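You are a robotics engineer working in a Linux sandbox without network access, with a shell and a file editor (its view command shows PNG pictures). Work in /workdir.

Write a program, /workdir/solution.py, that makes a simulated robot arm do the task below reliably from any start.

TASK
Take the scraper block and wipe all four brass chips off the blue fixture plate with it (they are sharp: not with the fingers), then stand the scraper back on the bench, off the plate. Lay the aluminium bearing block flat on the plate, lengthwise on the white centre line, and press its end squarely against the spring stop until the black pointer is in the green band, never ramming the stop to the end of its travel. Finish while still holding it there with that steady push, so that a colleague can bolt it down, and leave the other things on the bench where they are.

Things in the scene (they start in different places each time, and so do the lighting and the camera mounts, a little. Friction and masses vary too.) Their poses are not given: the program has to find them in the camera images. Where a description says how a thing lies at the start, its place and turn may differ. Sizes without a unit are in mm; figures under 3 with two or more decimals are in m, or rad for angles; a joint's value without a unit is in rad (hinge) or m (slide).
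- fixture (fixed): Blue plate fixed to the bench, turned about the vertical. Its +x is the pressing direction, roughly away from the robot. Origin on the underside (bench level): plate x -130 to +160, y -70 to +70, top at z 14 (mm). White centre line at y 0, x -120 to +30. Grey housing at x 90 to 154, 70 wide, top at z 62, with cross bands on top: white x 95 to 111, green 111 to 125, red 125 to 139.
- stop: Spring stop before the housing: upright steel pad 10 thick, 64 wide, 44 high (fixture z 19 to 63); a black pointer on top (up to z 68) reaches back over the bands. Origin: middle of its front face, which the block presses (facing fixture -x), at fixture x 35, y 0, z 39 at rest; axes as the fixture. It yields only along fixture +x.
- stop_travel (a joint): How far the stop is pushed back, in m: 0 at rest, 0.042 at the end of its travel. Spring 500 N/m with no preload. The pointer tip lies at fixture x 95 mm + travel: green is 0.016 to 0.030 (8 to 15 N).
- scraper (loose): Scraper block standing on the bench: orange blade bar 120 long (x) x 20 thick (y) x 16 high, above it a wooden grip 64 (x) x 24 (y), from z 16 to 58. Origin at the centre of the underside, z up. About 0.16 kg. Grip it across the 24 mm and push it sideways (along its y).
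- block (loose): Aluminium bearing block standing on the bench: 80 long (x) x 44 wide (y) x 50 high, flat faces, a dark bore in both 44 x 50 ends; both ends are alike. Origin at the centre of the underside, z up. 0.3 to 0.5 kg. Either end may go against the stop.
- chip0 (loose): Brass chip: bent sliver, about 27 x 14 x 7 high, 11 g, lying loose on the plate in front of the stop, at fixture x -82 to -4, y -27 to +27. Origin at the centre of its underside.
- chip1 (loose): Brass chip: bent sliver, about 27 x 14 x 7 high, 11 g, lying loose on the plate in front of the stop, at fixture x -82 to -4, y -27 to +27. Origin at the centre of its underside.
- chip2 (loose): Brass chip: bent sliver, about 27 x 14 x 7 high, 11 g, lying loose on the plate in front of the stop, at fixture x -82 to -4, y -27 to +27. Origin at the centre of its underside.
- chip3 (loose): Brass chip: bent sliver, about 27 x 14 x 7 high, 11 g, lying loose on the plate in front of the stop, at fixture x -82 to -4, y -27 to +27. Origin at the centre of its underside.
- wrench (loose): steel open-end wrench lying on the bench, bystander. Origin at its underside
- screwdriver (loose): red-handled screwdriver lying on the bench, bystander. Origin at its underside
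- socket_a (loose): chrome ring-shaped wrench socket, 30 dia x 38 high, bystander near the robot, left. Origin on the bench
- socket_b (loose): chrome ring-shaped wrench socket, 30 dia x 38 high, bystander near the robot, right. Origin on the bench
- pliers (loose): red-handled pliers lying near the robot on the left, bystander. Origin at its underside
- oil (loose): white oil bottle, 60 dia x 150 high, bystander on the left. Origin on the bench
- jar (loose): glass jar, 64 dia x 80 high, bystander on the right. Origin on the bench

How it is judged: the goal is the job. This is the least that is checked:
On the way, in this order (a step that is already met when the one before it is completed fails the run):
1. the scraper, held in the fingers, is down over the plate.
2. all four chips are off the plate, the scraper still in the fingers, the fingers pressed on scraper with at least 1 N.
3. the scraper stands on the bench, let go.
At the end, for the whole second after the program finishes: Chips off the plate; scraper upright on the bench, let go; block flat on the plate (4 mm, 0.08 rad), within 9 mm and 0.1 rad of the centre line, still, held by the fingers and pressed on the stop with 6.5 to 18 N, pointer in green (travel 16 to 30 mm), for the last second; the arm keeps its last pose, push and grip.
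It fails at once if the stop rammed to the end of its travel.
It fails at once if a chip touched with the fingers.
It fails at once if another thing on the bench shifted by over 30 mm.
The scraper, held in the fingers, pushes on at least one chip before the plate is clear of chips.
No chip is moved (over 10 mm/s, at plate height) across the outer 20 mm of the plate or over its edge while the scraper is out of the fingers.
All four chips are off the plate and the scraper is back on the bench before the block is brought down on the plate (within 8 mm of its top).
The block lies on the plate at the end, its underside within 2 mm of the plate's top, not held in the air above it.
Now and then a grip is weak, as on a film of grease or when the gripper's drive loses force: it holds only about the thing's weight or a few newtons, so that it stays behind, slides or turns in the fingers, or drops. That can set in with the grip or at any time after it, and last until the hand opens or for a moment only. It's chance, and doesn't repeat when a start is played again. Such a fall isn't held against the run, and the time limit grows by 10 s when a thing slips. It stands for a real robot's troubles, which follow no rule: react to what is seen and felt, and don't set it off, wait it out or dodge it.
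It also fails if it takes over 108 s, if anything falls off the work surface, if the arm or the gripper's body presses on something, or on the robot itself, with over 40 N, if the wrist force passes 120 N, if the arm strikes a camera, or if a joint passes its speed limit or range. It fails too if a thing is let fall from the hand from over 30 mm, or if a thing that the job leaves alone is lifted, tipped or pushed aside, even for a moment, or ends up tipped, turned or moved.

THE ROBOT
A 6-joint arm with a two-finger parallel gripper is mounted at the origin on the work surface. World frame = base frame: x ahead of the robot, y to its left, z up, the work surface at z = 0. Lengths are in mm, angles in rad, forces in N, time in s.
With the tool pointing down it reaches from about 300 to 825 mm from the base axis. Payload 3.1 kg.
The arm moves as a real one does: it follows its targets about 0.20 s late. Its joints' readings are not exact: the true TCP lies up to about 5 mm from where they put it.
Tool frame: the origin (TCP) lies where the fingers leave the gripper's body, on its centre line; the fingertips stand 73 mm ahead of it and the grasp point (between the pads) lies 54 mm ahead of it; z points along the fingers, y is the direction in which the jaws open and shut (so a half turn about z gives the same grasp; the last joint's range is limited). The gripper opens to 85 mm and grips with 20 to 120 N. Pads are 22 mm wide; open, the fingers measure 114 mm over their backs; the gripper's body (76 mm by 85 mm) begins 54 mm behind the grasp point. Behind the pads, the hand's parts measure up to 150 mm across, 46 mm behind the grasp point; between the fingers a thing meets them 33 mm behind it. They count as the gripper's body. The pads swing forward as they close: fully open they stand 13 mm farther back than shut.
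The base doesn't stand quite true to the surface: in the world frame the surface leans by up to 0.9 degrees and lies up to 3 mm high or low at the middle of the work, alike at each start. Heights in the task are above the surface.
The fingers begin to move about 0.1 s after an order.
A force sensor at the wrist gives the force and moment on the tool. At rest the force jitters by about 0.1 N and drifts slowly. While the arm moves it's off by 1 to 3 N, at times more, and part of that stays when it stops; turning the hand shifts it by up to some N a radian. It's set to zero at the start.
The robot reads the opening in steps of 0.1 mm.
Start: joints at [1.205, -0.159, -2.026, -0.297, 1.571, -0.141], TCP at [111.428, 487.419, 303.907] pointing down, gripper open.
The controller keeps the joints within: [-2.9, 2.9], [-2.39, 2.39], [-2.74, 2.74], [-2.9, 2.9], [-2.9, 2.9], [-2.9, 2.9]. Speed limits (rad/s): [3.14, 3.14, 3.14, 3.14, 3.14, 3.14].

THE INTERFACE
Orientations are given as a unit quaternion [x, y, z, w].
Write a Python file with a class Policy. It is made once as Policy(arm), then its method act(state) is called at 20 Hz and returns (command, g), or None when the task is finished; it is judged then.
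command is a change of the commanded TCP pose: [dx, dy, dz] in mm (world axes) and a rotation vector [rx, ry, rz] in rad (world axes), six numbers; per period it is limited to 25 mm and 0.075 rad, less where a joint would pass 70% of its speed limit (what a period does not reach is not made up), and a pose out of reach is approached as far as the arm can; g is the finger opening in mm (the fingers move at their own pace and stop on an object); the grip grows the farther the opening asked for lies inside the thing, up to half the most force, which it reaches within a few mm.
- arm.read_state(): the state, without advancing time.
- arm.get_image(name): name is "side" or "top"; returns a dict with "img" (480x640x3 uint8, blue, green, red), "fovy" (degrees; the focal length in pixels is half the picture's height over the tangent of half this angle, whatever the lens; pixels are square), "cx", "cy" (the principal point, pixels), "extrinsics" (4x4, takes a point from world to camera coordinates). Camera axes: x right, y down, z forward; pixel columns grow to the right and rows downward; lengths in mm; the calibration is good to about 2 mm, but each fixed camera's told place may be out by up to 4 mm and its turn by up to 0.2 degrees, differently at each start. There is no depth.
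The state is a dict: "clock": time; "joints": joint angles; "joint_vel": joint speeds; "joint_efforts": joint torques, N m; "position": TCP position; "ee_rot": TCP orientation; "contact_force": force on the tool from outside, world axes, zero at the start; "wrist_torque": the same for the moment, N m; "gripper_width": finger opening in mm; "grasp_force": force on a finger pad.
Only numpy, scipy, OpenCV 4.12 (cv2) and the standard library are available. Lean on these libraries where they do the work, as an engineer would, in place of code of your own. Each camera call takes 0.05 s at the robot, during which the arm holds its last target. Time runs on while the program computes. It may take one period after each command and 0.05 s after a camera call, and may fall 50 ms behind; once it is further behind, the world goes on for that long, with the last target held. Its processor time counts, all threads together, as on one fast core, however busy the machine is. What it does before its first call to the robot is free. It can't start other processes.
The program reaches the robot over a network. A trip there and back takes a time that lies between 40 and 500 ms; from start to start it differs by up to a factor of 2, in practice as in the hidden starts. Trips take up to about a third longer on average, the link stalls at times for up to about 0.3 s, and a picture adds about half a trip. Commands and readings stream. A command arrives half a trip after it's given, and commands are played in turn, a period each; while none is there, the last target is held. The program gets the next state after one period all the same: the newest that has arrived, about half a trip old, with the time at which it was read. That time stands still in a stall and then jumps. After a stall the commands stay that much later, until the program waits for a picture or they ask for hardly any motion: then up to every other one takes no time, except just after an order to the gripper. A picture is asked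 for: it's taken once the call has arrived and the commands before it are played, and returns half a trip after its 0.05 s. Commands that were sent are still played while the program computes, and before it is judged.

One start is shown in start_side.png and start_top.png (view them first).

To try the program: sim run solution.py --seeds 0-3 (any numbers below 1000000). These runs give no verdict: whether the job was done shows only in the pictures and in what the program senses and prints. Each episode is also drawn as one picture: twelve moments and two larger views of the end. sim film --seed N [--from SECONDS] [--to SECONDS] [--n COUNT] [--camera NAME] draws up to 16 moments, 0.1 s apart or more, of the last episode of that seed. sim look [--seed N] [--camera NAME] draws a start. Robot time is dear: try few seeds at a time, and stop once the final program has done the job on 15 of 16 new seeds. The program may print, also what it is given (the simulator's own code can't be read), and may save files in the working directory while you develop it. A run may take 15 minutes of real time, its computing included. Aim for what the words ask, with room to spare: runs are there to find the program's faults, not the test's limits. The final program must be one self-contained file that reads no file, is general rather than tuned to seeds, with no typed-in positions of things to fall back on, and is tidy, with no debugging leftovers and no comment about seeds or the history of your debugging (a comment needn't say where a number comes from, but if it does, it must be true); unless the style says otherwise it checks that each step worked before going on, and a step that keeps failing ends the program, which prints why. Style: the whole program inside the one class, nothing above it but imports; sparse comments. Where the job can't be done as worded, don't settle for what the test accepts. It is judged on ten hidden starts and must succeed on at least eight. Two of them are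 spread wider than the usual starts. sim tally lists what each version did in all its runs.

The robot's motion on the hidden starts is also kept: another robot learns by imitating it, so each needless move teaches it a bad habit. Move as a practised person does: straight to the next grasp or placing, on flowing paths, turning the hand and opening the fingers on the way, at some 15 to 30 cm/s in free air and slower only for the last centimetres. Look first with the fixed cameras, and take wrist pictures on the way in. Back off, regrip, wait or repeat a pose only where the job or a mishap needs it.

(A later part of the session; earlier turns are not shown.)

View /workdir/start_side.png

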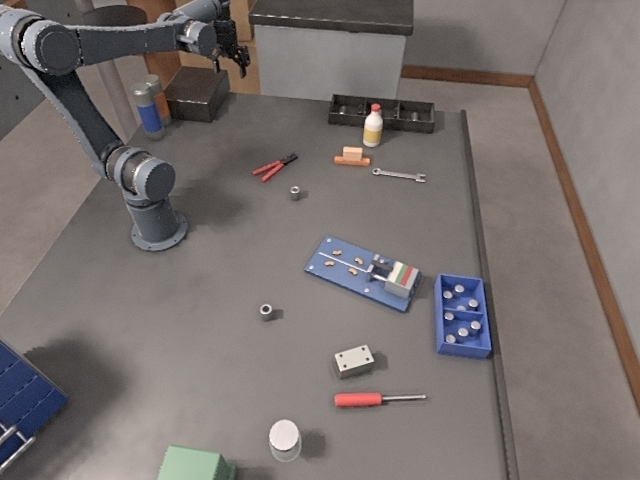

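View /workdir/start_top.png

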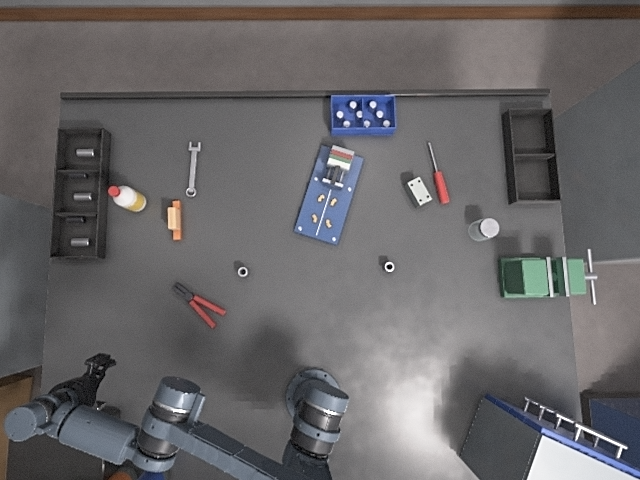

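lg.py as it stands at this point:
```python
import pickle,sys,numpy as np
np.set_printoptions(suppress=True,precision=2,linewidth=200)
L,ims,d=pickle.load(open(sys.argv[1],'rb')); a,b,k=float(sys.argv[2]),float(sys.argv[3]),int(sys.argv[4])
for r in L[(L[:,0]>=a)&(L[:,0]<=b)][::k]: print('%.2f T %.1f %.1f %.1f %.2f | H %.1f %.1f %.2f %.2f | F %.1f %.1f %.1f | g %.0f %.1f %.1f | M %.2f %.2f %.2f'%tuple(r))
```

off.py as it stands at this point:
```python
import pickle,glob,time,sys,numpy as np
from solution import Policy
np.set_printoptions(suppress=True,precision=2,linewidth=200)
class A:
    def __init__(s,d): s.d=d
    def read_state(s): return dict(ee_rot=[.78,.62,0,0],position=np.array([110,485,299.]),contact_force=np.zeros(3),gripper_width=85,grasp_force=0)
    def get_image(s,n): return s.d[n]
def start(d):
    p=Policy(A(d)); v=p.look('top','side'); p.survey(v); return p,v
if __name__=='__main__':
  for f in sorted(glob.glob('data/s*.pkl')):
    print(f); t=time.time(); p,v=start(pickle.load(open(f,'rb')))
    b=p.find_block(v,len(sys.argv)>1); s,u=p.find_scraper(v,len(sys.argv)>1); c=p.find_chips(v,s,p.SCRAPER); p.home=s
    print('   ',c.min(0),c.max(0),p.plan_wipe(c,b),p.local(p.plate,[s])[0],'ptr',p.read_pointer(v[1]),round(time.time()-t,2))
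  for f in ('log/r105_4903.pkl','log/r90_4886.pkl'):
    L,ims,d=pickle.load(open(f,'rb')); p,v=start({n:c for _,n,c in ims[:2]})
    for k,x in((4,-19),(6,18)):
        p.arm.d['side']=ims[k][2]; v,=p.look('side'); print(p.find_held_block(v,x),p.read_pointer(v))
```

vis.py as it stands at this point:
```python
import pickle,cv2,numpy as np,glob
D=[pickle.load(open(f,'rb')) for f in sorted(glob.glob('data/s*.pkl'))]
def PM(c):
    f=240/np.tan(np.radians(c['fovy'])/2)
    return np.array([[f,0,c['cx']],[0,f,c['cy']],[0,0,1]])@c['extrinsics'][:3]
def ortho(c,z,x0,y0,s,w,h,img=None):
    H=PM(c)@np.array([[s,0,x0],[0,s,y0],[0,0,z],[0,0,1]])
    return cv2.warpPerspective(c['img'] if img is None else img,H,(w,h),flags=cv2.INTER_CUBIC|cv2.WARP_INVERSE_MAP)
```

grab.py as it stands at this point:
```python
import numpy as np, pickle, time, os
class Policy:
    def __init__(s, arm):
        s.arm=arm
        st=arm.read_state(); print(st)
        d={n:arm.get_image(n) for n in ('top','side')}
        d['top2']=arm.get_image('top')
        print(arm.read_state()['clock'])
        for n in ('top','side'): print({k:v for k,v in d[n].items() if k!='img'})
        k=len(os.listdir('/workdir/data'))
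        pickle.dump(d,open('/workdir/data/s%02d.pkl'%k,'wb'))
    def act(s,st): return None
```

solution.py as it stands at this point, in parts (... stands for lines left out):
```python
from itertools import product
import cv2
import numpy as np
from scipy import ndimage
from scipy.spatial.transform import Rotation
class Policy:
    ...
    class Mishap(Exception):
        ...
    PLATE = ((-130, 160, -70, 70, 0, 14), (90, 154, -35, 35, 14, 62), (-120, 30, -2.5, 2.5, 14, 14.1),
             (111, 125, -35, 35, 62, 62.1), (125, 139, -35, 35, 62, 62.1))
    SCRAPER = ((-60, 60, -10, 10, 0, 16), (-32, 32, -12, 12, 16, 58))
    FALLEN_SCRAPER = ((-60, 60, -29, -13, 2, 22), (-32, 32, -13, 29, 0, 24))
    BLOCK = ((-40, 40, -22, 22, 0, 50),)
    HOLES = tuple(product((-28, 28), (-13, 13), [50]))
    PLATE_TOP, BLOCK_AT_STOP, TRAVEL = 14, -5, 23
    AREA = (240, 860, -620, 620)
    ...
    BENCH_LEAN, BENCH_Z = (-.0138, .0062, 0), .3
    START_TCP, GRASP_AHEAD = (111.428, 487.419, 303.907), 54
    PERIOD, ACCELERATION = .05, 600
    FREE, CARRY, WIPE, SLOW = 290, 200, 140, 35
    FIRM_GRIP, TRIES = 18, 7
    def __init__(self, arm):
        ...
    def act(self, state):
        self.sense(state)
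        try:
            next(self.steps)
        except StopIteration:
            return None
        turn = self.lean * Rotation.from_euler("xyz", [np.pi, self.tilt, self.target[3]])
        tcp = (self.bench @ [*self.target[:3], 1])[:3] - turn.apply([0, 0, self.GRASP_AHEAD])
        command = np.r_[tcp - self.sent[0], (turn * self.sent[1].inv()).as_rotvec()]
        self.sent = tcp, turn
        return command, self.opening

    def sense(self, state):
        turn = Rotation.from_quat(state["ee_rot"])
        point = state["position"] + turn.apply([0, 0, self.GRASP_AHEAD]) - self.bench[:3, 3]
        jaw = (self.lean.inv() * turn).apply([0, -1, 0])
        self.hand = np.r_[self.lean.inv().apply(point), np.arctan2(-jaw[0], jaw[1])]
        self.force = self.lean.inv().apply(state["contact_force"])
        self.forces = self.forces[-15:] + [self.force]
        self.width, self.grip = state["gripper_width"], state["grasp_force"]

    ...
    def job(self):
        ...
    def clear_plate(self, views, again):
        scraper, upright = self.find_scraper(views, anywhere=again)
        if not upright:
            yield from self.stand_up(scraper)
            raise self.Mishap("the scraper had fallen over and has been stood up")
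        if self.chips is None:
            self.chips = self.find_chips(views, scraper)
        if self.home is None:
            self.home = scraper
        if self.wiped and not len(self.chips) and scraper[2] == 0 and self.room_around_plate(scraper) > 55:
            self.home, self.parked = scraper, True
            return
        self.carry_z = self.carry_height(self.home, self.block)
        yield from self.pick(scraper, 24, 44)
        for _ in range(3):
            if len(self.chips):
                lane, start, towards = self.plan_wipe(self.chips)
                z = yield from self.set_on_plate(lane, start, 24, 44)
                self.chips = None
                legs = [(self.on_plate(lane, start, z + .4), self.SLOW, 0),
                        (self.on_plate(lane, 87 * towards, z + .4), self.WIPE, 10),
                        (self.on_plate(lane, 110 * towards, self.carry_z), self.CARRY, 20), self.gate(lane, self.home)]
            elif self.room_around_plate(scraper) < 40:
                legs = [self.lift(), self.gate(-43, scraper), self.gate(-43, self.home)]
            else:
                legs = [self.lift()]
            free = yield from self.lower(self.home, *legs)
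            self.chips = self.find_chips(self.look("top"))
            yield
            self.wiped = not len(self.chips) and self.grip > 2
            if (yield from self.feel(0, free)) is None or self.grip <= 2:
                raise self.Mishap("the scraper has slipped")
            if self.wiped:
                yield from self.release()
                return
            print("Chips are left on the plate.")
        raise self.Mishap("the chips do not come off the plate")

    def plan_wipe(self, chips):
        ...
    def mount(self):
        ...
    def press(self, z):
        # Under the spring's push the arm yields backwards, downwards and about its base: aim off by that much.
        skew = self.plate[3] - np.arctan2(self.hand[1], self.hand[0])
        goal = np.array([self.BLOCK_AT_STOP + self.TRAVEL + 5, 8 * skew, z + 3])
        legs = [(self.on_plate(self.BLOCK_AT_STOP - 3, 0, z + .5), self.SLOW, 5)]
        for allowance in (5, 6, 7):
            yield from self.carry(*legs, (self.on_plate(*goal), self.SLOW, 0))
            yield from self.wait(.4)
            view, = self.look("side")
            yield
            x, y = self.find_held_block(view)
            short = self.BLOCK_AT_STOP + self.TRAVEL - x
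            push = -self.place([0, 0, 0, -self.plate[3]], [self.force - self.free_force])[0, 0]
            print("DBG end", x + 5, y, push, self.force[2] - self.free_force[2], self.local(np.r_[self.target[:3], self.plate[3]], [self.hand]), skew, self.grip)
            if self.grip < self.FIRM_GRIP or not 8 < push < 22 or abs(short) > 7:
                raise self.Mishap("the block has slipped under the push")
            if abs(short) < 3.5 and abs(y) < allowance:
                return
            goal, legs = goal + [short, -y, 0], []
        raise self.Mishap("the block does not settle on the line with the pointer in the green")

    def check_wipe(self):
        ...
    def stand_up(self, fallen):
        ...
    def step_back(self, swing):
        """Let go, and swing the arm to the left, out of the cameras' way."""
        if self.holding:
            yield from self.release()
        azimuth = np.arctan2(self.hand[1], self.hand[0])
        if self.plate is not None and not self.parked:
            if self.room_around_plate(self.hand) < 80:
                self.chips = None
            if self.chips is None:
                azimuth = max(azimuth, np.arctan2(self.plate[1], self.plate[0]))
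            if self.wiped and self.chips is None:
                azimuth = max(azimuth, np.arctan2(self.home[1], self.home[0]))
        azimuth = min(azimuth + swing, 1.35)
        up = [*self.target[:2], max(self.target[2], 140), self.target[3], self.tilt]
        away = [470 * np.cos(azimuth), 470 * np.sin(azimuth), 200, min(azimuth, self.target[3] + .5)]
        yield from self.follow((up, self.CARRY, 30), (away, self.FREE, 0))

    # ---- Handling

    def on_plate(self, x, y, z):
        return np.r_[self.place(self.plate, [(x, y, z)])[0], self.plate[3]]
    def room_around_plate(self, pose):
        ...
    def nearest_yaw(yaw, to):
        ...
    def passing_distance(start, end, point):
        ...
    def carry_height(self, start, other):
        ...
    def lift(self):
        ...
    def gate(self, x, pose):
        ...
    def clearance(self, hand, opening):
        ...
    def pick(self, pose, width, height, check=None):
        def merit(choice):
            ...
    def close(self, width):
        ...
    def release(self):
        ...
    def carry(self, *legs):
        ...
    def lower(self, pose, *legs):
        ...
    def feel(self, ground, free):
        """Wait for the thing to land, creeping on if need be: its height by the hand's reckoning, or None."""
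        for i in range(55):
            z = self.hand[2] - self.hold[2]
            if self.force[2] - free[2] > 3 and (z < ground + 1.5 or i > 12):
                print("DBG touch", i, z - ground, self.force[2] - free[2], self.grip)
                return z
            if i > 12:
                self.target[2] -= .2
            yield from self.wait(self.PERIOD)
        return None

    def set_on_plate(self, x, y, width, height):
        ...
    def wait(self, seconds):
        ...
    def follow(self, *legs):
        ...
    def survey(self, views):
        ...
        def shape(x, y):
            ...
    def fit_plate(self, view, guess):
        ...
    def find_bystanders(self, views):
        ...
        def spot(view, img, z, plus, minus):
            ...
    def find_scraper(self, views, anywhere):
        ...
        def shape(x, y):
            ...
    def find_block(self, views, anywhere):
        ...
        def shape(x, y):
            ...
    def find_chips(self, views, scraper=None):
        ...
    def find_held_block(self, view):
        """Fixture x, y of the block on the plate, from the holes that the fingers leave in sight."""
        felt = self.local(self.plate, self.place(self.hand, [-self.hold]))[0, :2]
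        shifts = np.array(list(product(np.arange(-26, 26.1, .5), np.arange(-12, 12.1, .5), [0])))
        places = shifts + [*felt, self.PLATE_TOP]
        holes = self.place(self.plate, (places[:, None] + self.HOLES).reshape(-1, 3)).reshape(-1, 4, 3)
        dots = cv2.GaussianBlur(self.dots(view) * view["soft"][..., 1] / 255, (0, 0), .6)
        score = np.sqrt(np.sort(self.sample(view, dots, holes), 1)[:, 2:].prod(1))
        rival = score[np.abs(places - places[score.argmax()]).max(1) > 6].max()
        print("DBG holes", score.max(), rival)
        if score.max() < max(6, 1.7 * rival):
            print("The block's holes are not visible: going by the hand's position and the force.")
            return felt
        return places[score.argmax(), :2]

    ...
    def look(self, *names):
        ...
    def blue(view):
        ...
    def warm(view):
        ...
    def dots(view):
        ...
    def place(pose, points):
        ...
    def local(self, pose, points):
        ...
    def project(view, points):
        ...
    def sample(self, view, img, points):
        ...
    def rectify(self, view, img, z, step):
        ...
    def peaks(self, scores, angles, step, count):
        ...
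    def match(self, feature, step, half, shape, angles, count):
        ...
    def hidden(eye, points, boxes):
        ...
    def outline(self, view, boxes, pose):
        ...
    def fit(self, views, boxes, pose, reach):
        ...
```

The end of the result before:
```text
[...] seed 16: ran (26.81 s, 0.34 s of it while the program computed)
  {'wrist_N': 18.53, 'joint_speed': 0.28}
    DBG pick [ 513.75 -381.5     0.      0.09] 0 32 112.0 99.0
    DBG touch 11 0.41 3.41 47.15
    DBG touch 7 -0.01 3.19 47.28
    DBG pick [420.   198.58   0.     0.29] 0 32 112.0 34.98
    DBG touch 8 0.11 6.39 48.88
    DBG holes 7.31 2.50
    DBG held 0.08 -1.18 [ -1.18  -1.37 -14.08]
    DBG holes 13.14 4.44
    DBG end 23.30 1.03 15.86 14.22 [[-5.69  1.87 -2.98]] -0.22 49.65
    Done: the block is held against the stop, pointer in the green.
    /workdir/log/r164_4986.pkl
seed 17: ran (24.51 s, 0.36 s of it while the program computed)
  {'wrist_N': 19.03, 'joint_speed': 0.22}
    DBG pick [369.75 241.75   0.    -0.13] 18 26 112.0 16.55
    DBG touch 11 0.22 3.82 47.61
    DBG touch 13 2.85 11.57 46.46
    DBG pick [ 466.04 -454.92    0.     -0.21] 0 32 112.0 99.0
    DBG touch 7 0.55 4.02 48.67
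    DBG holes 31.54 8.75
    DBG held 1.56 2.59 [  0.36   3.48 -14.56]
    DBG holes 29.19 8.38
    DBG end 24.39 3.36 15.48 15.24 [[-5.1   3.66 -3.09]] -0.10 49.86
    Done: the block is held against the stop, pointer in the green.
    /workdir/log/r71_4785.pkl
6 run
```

```bash
cd /workdir; cat > dips.py <<'E'
import pickle,sys,numpy as np,re
for f in sys.argv[1:] or re.findall(r'/workdir/(log/\S+pkl)',open('out.txt').read()):
    L=pickle.load(open(f,'rb'))[0]; t,g,w,F=L[:,0],L[:,12],L[:,13],L[:,14]
    ev=[i for i in range(12,len(L)) if F[i]<F[i-1]-6 and np.ptp(g[i-12:i+1])<.01]
    print(f,[(round(t[i],1),np.round(F[i-1:i+5]).astype(int).tolist()) for i in ev if i-1 not in ev], 'grips',np.round(t[1:][np.diff(g)<-10],1))
E
python3 dips.py; python3 lg.py log/r210_4685.pkl 7.5 14 3
```

```text
log/r140_4888.pkl [(np.float64(7.2), [47, 23, 13, 39, 43, 43]), (np.float64(11.0), [47, 22, 14, 13, 12, 12])] grips [ 5.4 10.3 18.4]
log/r33_4851.pkl [] grips [ 6.  22.1]
log/r210_4685.pkl [] grips [ 4.3 17. ]
log/r44_4764.pkl [(np.float64(10.0), [55, 48, 49, 49, 47, 46])] grips [ 4.7 17. ]
log/r164_4986.pkl [] grips [ 5.6 18.9]
log/r71_4785.pkl [(np.float64(10.1), [46, 23, 12, 45, 45, 45])] grips [ 3.8 16. ]
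7.54 T 659.5 -33.9 57.5 0.29 | H 659.5 -33.1 68.56 0.29 | F -0.2 0.5 -1.5 | g 22 23.4 42.7 | M -0.01 -0.01 -0.00
7.69 T 659.5 -33.9 57.5 0.29 | H 660.9 -33.9 62.53 0.29 | F 0.0 0.6 -1.9 | g 22 23.4 42.7 | M 0.00 -0.01 -0.01
7.84 T 659.5 -33.9 57.5 0.29 | H 661.4 -34.2 60.46 0.29 | F -0.4 0.7 -1.4 | g 22 23.4 42.7 | M -0.00 0.00 -0.00
7.99 T 659.5 -33.9 57.5 0.29 | H 660.7 -34.0 59.11 0.29 | F -0.0 0.7 0.3 | g 22 23.4 42.6 | M 0.03 0.04 0.00
8.14 T 659.5 -33.9 58.0 0.29 | H 660.6 -34.0 59.10 0.29 | F 0.9 0.6 1.7 | g 22 23.4 42.7 | M 0.03 -0.12 -0.01
8.29 T 658.0 -28.9 59.5 0.29 | H 660.6 -34.0 59.08 0.29 | F 1.2 0.5 3.5 | g 22 23.4 42.7 | M 0.01 -0.21 0.00
8.44 T 652.9 -11.5 59.5 0.29 | H 660.4 -34.1 58.86 0.29 | F 1.4 0.2 4.4 | g 22 23.4 42.7 | M -0.04 -0.27 0.00
8.59 T 646.9 8.6 59.5 0.29 | H 659.9 -34.1 58.34 0.29 | F 1.6 -0.1 4.4 | g 22 23.4 42.7 | M -0.08 -0.28 -0.00
8.74 T 641.0 28.8 59.5 0.29 | H 655.6 -28.3 55.14 0.28 | F 1.1 -1.9 4.1 | g 22 23.5 42.7 | M -0.36 -0.10 0.01
8.89 T 635.0 48.9 59.5 0.29 | H 650.1 -9.9 55.07 0.29 | F 0.1 -0.3 0.0 | g 22 23.5 42.4 | M -0.09 -0.07 0.00
9.04 T 629.1 69.1 59.5 0.29 | H 644.9 10.9 56.30 0.29 | F -0.5 0.7 -2.1 | g 22 23.5 42.1 | M -0.01 -0.01 -0.01
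9.18 T 623.1 89.2 59.5 0.29 | H 640.3 29.9 58.20 0.29 | F -0.3 0.5 -1.2 | g 22 23.5 42.1 | M -0.01 -0.02 -0.01
9.34 T 618.4 105.3 62.3 0.29 | H 634.4 50.9 59.04 0.29 | F 0.3 0.8 -1.8 | g 22 23.5 42.1 | M -0.02 -0.01 0.00
9.49 T 615.0 116.8 77.1 0.29 | H 628.6 70.9 59.37 0.29 | F -0.3 0.4 -1.6 | g 22 23.5 42.1 | M -0.00 -0.00 0.01
9.64 T 610.9 133.4 90.7 0.29 | H 622.8 90.4 59.72 0.29 | F -0.1 0.7 -2.3 | g 22 23.5 42.2 | M 0.03 0.00 0.00
9.79 T 606.4 157.8 93.0 0.30 | H 619.5 105.2 66.67 0.29 | F -0.2 0.5 -1.8 | g 22 23.5 42.2 | M 0.00 -0.02 -0.00
9.94 T 601.2 187.2 93.0 0.31 | H 614.9 118.7 79.29 0.29 | F -0.0 0.1 -1.7 | g 22 23.5 42.2 | M -0.03 -0.02 -0.01
10.09 T 595.9 216.4 93.0 0.33 | H 608.7 136.5 86.84 0.29 | F -0.2 0.0 -1.5 | g 22 23.5 42.2 | M -0.03 0.03 -0.00
10.24 T 592.2 237.2 91.2 0.34 | H 604.6 161.3 90.57 0.30 | F -0.7 0.2 -2.1 | g 22 23.5 42.2 | M -0.02 -0.02 -0.00
10.39 T 590.6 246.0 80.2 0.34 | H 601.0 190.1 95.97 0.31 | F -0.7 0.3 -1.3 | g 22 23.5 42.1 | M -0.01 -0.00 -0.00
10.54 T 590.5 246.8 59.1 0.34 | H 596.3 217.5 96.58 0.33 | F -0.3 0.9 -0.7 | g 22 23.5 42.1 | M 0.03 0.01 -0.01
10.69 T 590.5 246.8 47.9 0.34 | H 590.4 239.0 89.80 0.34 | F -0.2 0.3 -1.2 | g 22 23.5 42.1 | M 0.03 0.02 0.00
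10.84 T 590.5 246.8 43.6 0.34 | H 589.4 248.1 76.21 0.34 | F 0.1 1.2 -1.5 | g 22 23.5 42.0 | M 0.03 0.01 -0.01
11.33 T 590.5 246.8 43.5 0.34 | H 592.7 243.3 45.15 0.33 | F -0.0 0.8 -1.3 | g 22 23.5 42.0 | M 0.04 0.00 -0.01
11.47 T 590.5 246.8 43.5 0.34 | H 591.6 245.0 44.23 0.34 | F -0.2 0.4 -1.7 | g 22 23.5 42.0 | M 0.00 0.01 0.00
11.63 T 590.5 246.8 43.5 0.34 | H 590.9 246.1 43.81 0.34 | F 0.0 0.5 -1.5 | g 22 23.5 42.0 | M 0.01 0.00 -0.00
11.78 T 590.5 246.8 43.5 0.34 | H 590.7 246.6 43.64 0.34 | F -0.1 0.3 -1.6 | g 22 23.5 42.0 | M 0.01 -0.01 0.01
11.93 T 590.5 246.8 43.5 0.34 | H 590.6 246.7 43.55 0.34 | F -0.1 0.5 -1.7 | g 22 23.5 42.0 | M -0.00 -0.01 0.00
12.08 T 590.5 246.8 42.9 0.34 | H 590.5 246.7 43.49 0.34 | F -0.2 0.3 -1.6 | g 22 23.5 42.0 | M 0.00 -0.01 -0.00
12.22 T 590.5 246.8 42.3 0.34 | H 590.5 246.8 43.48 0.34 | F -0.1 0.5 -1.7 | g 22 23.5 42.0 | M -0.00 -0.01 -0.01
12.38 T 590.5 246.8 41.7 0.34 | H 590.4 246.8 43.22 0.34 | F -0.2 0.5 -1.6 | g 22 23.5 42.0 | M -0.00 -0.01 -0.00
12.53 T 590.5 246.8 41.1 0.34 | H 590.6 246.8 42.91 0.34 | F -0.1 0.3 -1.5 | g 22 23.5 42.0 | M -0.01 -0.01 -0.00
12.68 T 590.5 246.8 40.5 0.34 | H 590.6 246.8 42.34 0.34 | F 0.0 0.4 -1.5 | g 22 23.5 42.0 | M 0.00 0.00 -0.01
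12.83 T 590.5 246.8 39.9 0.34 | H 590.7 246.9 41.80 0.34 | F -0.1 0.5 -1.4 | g 22 23.5 42.0 | M 0.01 -0.01 -0.01
12.98 T 590.5 246.8 39.3 0.34 | H 590.5 246.8 41.09 0.34 | F -0.1 0.8 -0.6 | g 22 23.5 41.9 | M 0.01 0.01 -0.01
13.13 T 590.5 246.8 41.0 0.34 | H 590.8 246.9 41.03 0.34 | F -1.2 0.2 2.2 | g 42 23.5 42.3 | M -0.05 0.19 0.00
13.28 T 590.5 246.8 41.0 0.34 | H 591.0 247.0 40.85 0.34 | F -1.4 0.1 4.4 | g 42 23.5 42.9 | M -0.03 0.19 0.01
13.43 T 590.5 246.8 41.0 0.34 | H 591.1 247.0 40.39 0.34 | F 0.9 1.0 3.1 | g 42 23.5 43.6 | M 0.11 -0.21 0.01
13.58 T 590.5 246.8 47.8 0.34 | H 590.6 246.9 39.77 0.34 | F -0.2 0.3 0.5 | g 42 42.1 0.0 | M 0.00 -0.01 0.00
13.73 T 590.5 246.8 68.0 0.34 | H 590.2 246.8 39.39 0.34 | F -0.4 0.2 0.0 | g 42 42.4 0.0 | M 0.01 0.01 -0.00
13.88 T 589.9 244.2 93.8 0.34 | H 589.0 246.4 38.52 0.34 | F -0.5 0.0 -0.8 | g 42 42.4 0.0 | M -0.01 0.01 0.00
```

```bash
cd /workdir; python3 - <<'E'
s=open('solution.py').read()
def rep(a,b):
    global s
    assert s.count(a)==1,a; s=s.replace(a,b)
rep('''        command = np.r_[tcp - self.sent[0], (turn * self.sent[1].inv()).as_rotvec()]
        self.sent = tcp, turn
        return command, self.opening
''','''        shift, twist = tcp - self.sent[0], (turn * self.sent[1].inv()).as_rotvec()
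        share = 1 / max(1, np.linalg.norm(shift) / 20, np.linalg.norm(twist) / .07)
        self.sent = self.sent[0] + share * shift, Rotation.from_rotvec(share * twist) * self.sent[1]
        return share * np.r_[shift, twist], self.opening
''')
rep('''        turn = Rotation.from_quat(state["ee_rot"])
''','''        turn = Rotation.from_quat(state["ee_rot"])
        self.tcp = np.array(state["position"]), turn
''')
rep('''(away, self.FREE, 0))
''','''(away, self.FREE, 0))
        yield from self.wait(.9)
        # Motion lost at the arm's limits is not made up: count from where it has really come to rest.
        if np.linalg.norm(self.tcp[0] - self.sent[0]) > 5 or (self.tcp[1] * self.sent[1].inv()).magnitude() > .03:
            self.sent = self.tcp
''')
rep('''            elif self.room_around_plate(scraper) < 40:
''','''            elif self.passing_distance(scraper, self.home, self.on_plate(60, 0, 0)) < 150:
''')
rep("8 * skew, z + 3])","8 * skew, z + 2.4 * np.cos(skew)])")
rep('''            if abs(short) < 3.5 and abs(y) < allowance:
                return
            goal, legs = goal + [short, -y, 0], []
''','''            lifted = self.hand[2] - self.hold[2] - z > .8
            if abs(short) < 3.5 and abs(y) < allowance and not lifted:
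                return
            goal, legs = goal + [short, -y, -2 * lifted], []
''')
rep("if self.force[2] - free[2] > 3 and (z < ground + 1.5 or i > 12):","if self.force[2] - free[2] > (3 if z < ground + 1.5 or i > 12 else 12):")
rep("max(6, 1.7 * rival)","max(5, 1.7 * rival)")
open('solution.py','w').write(s)
E
sed -i "s#k=len(os.listdir('/workdir/data'))#k=int(abs(d['top']['extrinsics'][0,3]*d['side']['extrinsics'][1,3])*100)+100#" grab.py; mkdir old; mv data/* old/; sim run grab.py --seeds 100-129 | grep -c "^seed"; cat > t2.py <<'E'
from off import *
import cv2,io,contextlib
ims=[]
for f in sorted(glob.glob('data/s*.pkl')):
    d=pickle.load(open(f,'rb')); o=io.StringIO()
    with contextlib.redirect_stdout(o):
        p,v=start(d); p.block=b=p.find_block(v,False); s,u=p.find_scraper(v,False); c=p.find_chips(v,s); p.home=s; w=p.plan_wipe(c)
    l=o.getvalue().split('\n'); print(p.plate,np.abs(p.camera_shift['top']).max().round(1),l[0].split(']')[1][:24],l[1].split('True')[1],l[2][10:20],c.min(0),c.max(0),np.array(w),p.local(p.plate,[s,b])[:,1].round())
    im=d['top']['img'].copy(); im=cv2.resize(im,None,fx=1,fy=1)
    for q in p.bystanders[:3]: cv2.circle(im,p.project(v[0],q[:3]).round().astype(int),int(q[3]/2.6)+3,(0,255,0),1)
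    for q,z in((b,50),(s,58)): cv2.polylines(im,[p.project(v[0],p.place(q,[(-30,0,z),(30,0,z)])).round().astype(np.int32)],0,(255,0,255))
    cv2.polylines(im,[p.project(v[0],p.place(p.plate,[(-130,-70,14),(160,-70,14),(160,70,14),(-130,70,14)])).round().astype(np.int32)],1,(0,255,255))
    ims.append(im[110:330,110:510])
ims+=[ims[0]*0]*(-len(ims)%5)
cv2.imwrite('m.png',np.vstack([np.hstack(ims[i:i+5]) for i in range(0,len(ims),5)]))
E
python3 t2.py; sim tally
```

View /workdir/m.png

```text
30
[585.17 -27.13   0.    -0.12] 4.5  [13.5, 13.4, 8.3, 6.2,   [10.0, 5.8] 294 4 0.08 [-88 -36] [ 0 32] [-44.  58.  -1.] [-388.  240.]
[ 486.93 -141.02    0.      0.09] 3.2  [12.5, 12.5, 7.8, 7.5,   [9.9, 2.6] 328 4 0.10 [-86 -34] [-14  28] [-45. -60.   1.] [-130.  458.]
[581.4  -43.33   0.     0.16] 5.4  [12.8, 12.8, 7.6, 5.5,   [9.8, 5.8] 244 4 0.08 [-90 -34] [-2 32] [-45. -60.   1.] [ 380. -287.]
[582.   141.38   0.     0.01] 4.7  [12.9, 12.9, 8.6, 6.7,   [9.8, 5.4] 295 4 0.05 [-86 -32] [-6 32] [-45.  58.  -1.] [-521.  253.]
[ 526.5  -137.99    0.      0.29] 3.1  [14.0, 14.0, 7.4, 6.8,   [9.6, 2.3] 297 4 0.09 [-90 -34] [-8 36] [-45. -60.   1.] [ 548. -258.]
[537.53 -23.26   0.     0.36] 2.2  [14.4, 14.4, 7.8, 6.2,   [9.4, 5.8] 277 4 0.08 [-74 -34] [-4 32] [-39.  58.  -1.] [-319.  232.]
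[497.1  -89.9    0.    -0.12] 1.4  [12.9, 12.9, 8.1, 7.2,   [9.7, 5.7] 338 4 0.10 [-84 -26] [-6 30] [-45. -52.   1.] [-171.  354.]
[506.58 100.42   0.     0.26] 1.8  [12.5, 12.5, 8.2, 6.2,   [10.0, 6.0] 342 4 0.09 [-88 -32] [-6 36] [-45.  62.  -1.] [-348.  196.]
[609.8   -6.97   0.     0.13] 3.2  [14.2, 14.0, 6.9, 6.0,   [10.3, 5.9] 314 4 0.10 [-88 -32] [-6 34] [-45. -58.   1.] [ 293. -186.]
[557.54  11.18   0.    -0.25] 1.1  [13.3, 13.3, 8.3, 6.6,   [10.6, 6.1] 332 4 0.10 [-88 -32] [-16  34] [-45.  60.  -1.] [-339.  264.]
[584.85  96.95   0.     0.38] 2.7  [13.0, 13.0, 8.4, 7.2,   [10.1, 6.0] 358 4 0.07 [-82 -34] [ 2 32] [-40. -60.   1.] [ 258. -439.]
[573.82  45.63   0.    -0.39] 2.5  [13.5, 13.4, 7.3, 6.6,   [9.8, 5.9] 163 4 0.05 [-72 -32] [-14  32] [-43. -58.   1.] [ 194. -321.]
[615.65  19.01   0.     0.08] 0.9  [11.4, 11.4, 7.7, 7.1,   [10.8, 2.4] 251 4 0.09 [-92 -36] [ 0 30] [-45.  56.  -1.] [-235.  319.]
[582.34  53.05   0.    -0.07] 2.3  [14.2, 14.1, 7.5, 7.2,   [8.5, 5.7] 207 4 0.06 [-88 -32] [ 0 28] [-44. -58.   1.] [ 333. -328.]
[557.7  -94.09   0.    -0.36] 2.4  [13.6, 13.6, 7.6, 7.1,   [10.5, 6.3] 315 4 0.09 [-82 -32] [ 4 32] [-39. -58.   1.] [ 298. -302.]
[563.     5.41   0.     0.  ] 5.5  [13.2, 13.2, 7.0, 6.1,   [10.3, 5.7] 210 4 0.07 [-78 -30] [-2 32] [-40. -56.   1.] [ 381. -278.]
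[550.75 -47.75   0.    -0.03] 0.6  [13.0, 13.0, 7.9, 6.7,   [10.4, 5.7] 328 4 0.05 [-86 -36] [-12  32] [-45. -62.   1.] [ 349. -358.]
[575.12 -38.37   0.     0.06] 4.3  [11.5, 11.5, 7.8, 7.0,   [10.6, 5.5] 217 4 0.07 [-82 -26] [-6 30] [-44.  56.  -1.] [-221.  445.]
[566.67  51.98   0.    -0.29] 1.4  [13.3, 13.3, 8.2, 7.6,   [10.4, 6.3] 227 4 0.07 [-86 -28] [-2 30] [-44. -54.   1.] [ 217. -287.]
[611.26 -60.8    0.    -0.26] 2.3  [13.7, 13.6, 7.3, 6.7,   [10.5, 6.2] 241 4 0.04 [-90 -36] [-16  32] [-45.  58.  -1.] [-206.  428.]
[595.86 -28.16   0.    -0.23] 2.2  [13.7, 13.7, 7.9, 5.6,   [9.9, 5.7] 295 3 0.07 [-86 -34] [ 0 26] [-43. -60.   1.] [ 292. -215.]
[ 589.27 -149.97    0.      0.32] 2.5  [13.1, 13.1, 8.4, 7.6,   [10.6, 1.6] 298 4 0.09 [-84 -26] [ 0 32] [-42. -52.   1.] [ 420. -202.]
[641.8   29.26   0.     0.19] 3.1  [13.5, 13.2, 8.4, 7.4,   [10.7, 6.3] 298 3 0.08 [-88 -30] [ 0 34] [-44.  60.  -1.] [-273.  260.]
[628.35  -7.04   0.    -0.23] 2.8  [14.0, 14.0, 7.5, 6.7,   [10.2, 6.2] 312 4 0.09 [-84 -30] [ 2 32] [-41.  58.  -1.] [-341.  229.]
[ 478.19 -154.29    0.      0.13] 4.0  [13.9, 13.8, 8.2, 7.8,   [10.9, 7.6] 294 4 0.10 [-82 -34] [-2 34] [-42. -60.   1.] [ 491. -142.]
[605.19 -41.35   0.    -0.13] 6.6  [14.1, 14.1, 8.1, 7.4,   [10.8, 5.9] 347 4 0.10 [-90 -28] [-14  28] [-45. -54.   1.] [ 246. -317.]
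[617.55 121.88   0.    -0.3 ] 1.4  [13.4, 13.4, 7.5, 7.2,   [10.4, 5.7] 302 4 0.09 [-86 -34] [-8 30] [-45. -60.   1.] [ 174. -461.]
[558.16  59.81   0.     0.31] 1.4  [11.4, 11.4, 8.4, 8.2,   [10.3, 6.3] 378 2 0.09 [-84 -26] [ 0 26] [-42.  52.  -1.] [-380.  158.]
[629.55  28.11   0.     0.2 ] 6.1  [14.2, 14.2, 7.3, 6.9,   [10.5, 6.6] 202 4 0.06 [-82 -30] [-12  22] [-45. -56.   1.] [ 339. -355.]
[546.71 -57.97   0.    -0.16] 3.6  [12.9, 12.9, 7.3, 6.6,   [9.7, 5.9] 236 4 0.07 [-86 -28] [-6 28] [-45.  54.  -1.] [-199.  268.]
version 1, grab.py: 24 runs, on seeds 0-23; peak wrist force 0 N, highest fall 0 mm, largest shift of a thing to be left alone 0 mm
version 2, probe.py: 1 runs, on seeds 3; peak wrist force 64 N, highest fall 0 mm, largest shift of a thing to be left alone 0 mm
version 3, dev.py: 2 runs, on seeds 0-1; peak wrist force 53 N, highest fall 3 mm, largest shift of a thing to be left alone 0 mm
version 4, dev.py: 1 runs, on seeds 11; peak wrist force 48 N, highest fall 0 mm, largest shift of a thing to be left alone 0 mm
version 5, dev.py: 4 runs, on seeds 0-3; peak wrist force 22 N, highest fall 3 mm, largest shift of a thing to be left alone 0 mm
version 6, dev.py: 2 runs, on seeds 4-5; peak wrist force 17 N, highest fall 34 mm, largest shift of a thing to be left alone 0 mm
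version 7, dev.py: 2 runs, on seeds 6-7; peak wrist force 24 N, highest fall 28 mm, largest shift of a thing to be left alone 0 mm
version 8, dev.py: 1 runs, on seeds 8; peak wrist force 13 N, highest fall 4 mm, largest shift of a thing to be left alone 0 mm
version 9, dev.py: 1 runs, on seeds 9; peak wrist force 16 N, highest fall 3 mm, largest shift of a thing to be left alone 0 mm
version 10, dev.py: 6 runs, on seeds 12-17; peak wrist force 23 N, highest fall 3 mm, largest shift of a thing to be left alone 0 mm
version 11, grab.py: 30 runs, on seeds 100-129; peak wrist force 0 N, highest fall 0 mm, largest shift of a thing to be left alone 0 mm
The program as it stands hasn't run.
```

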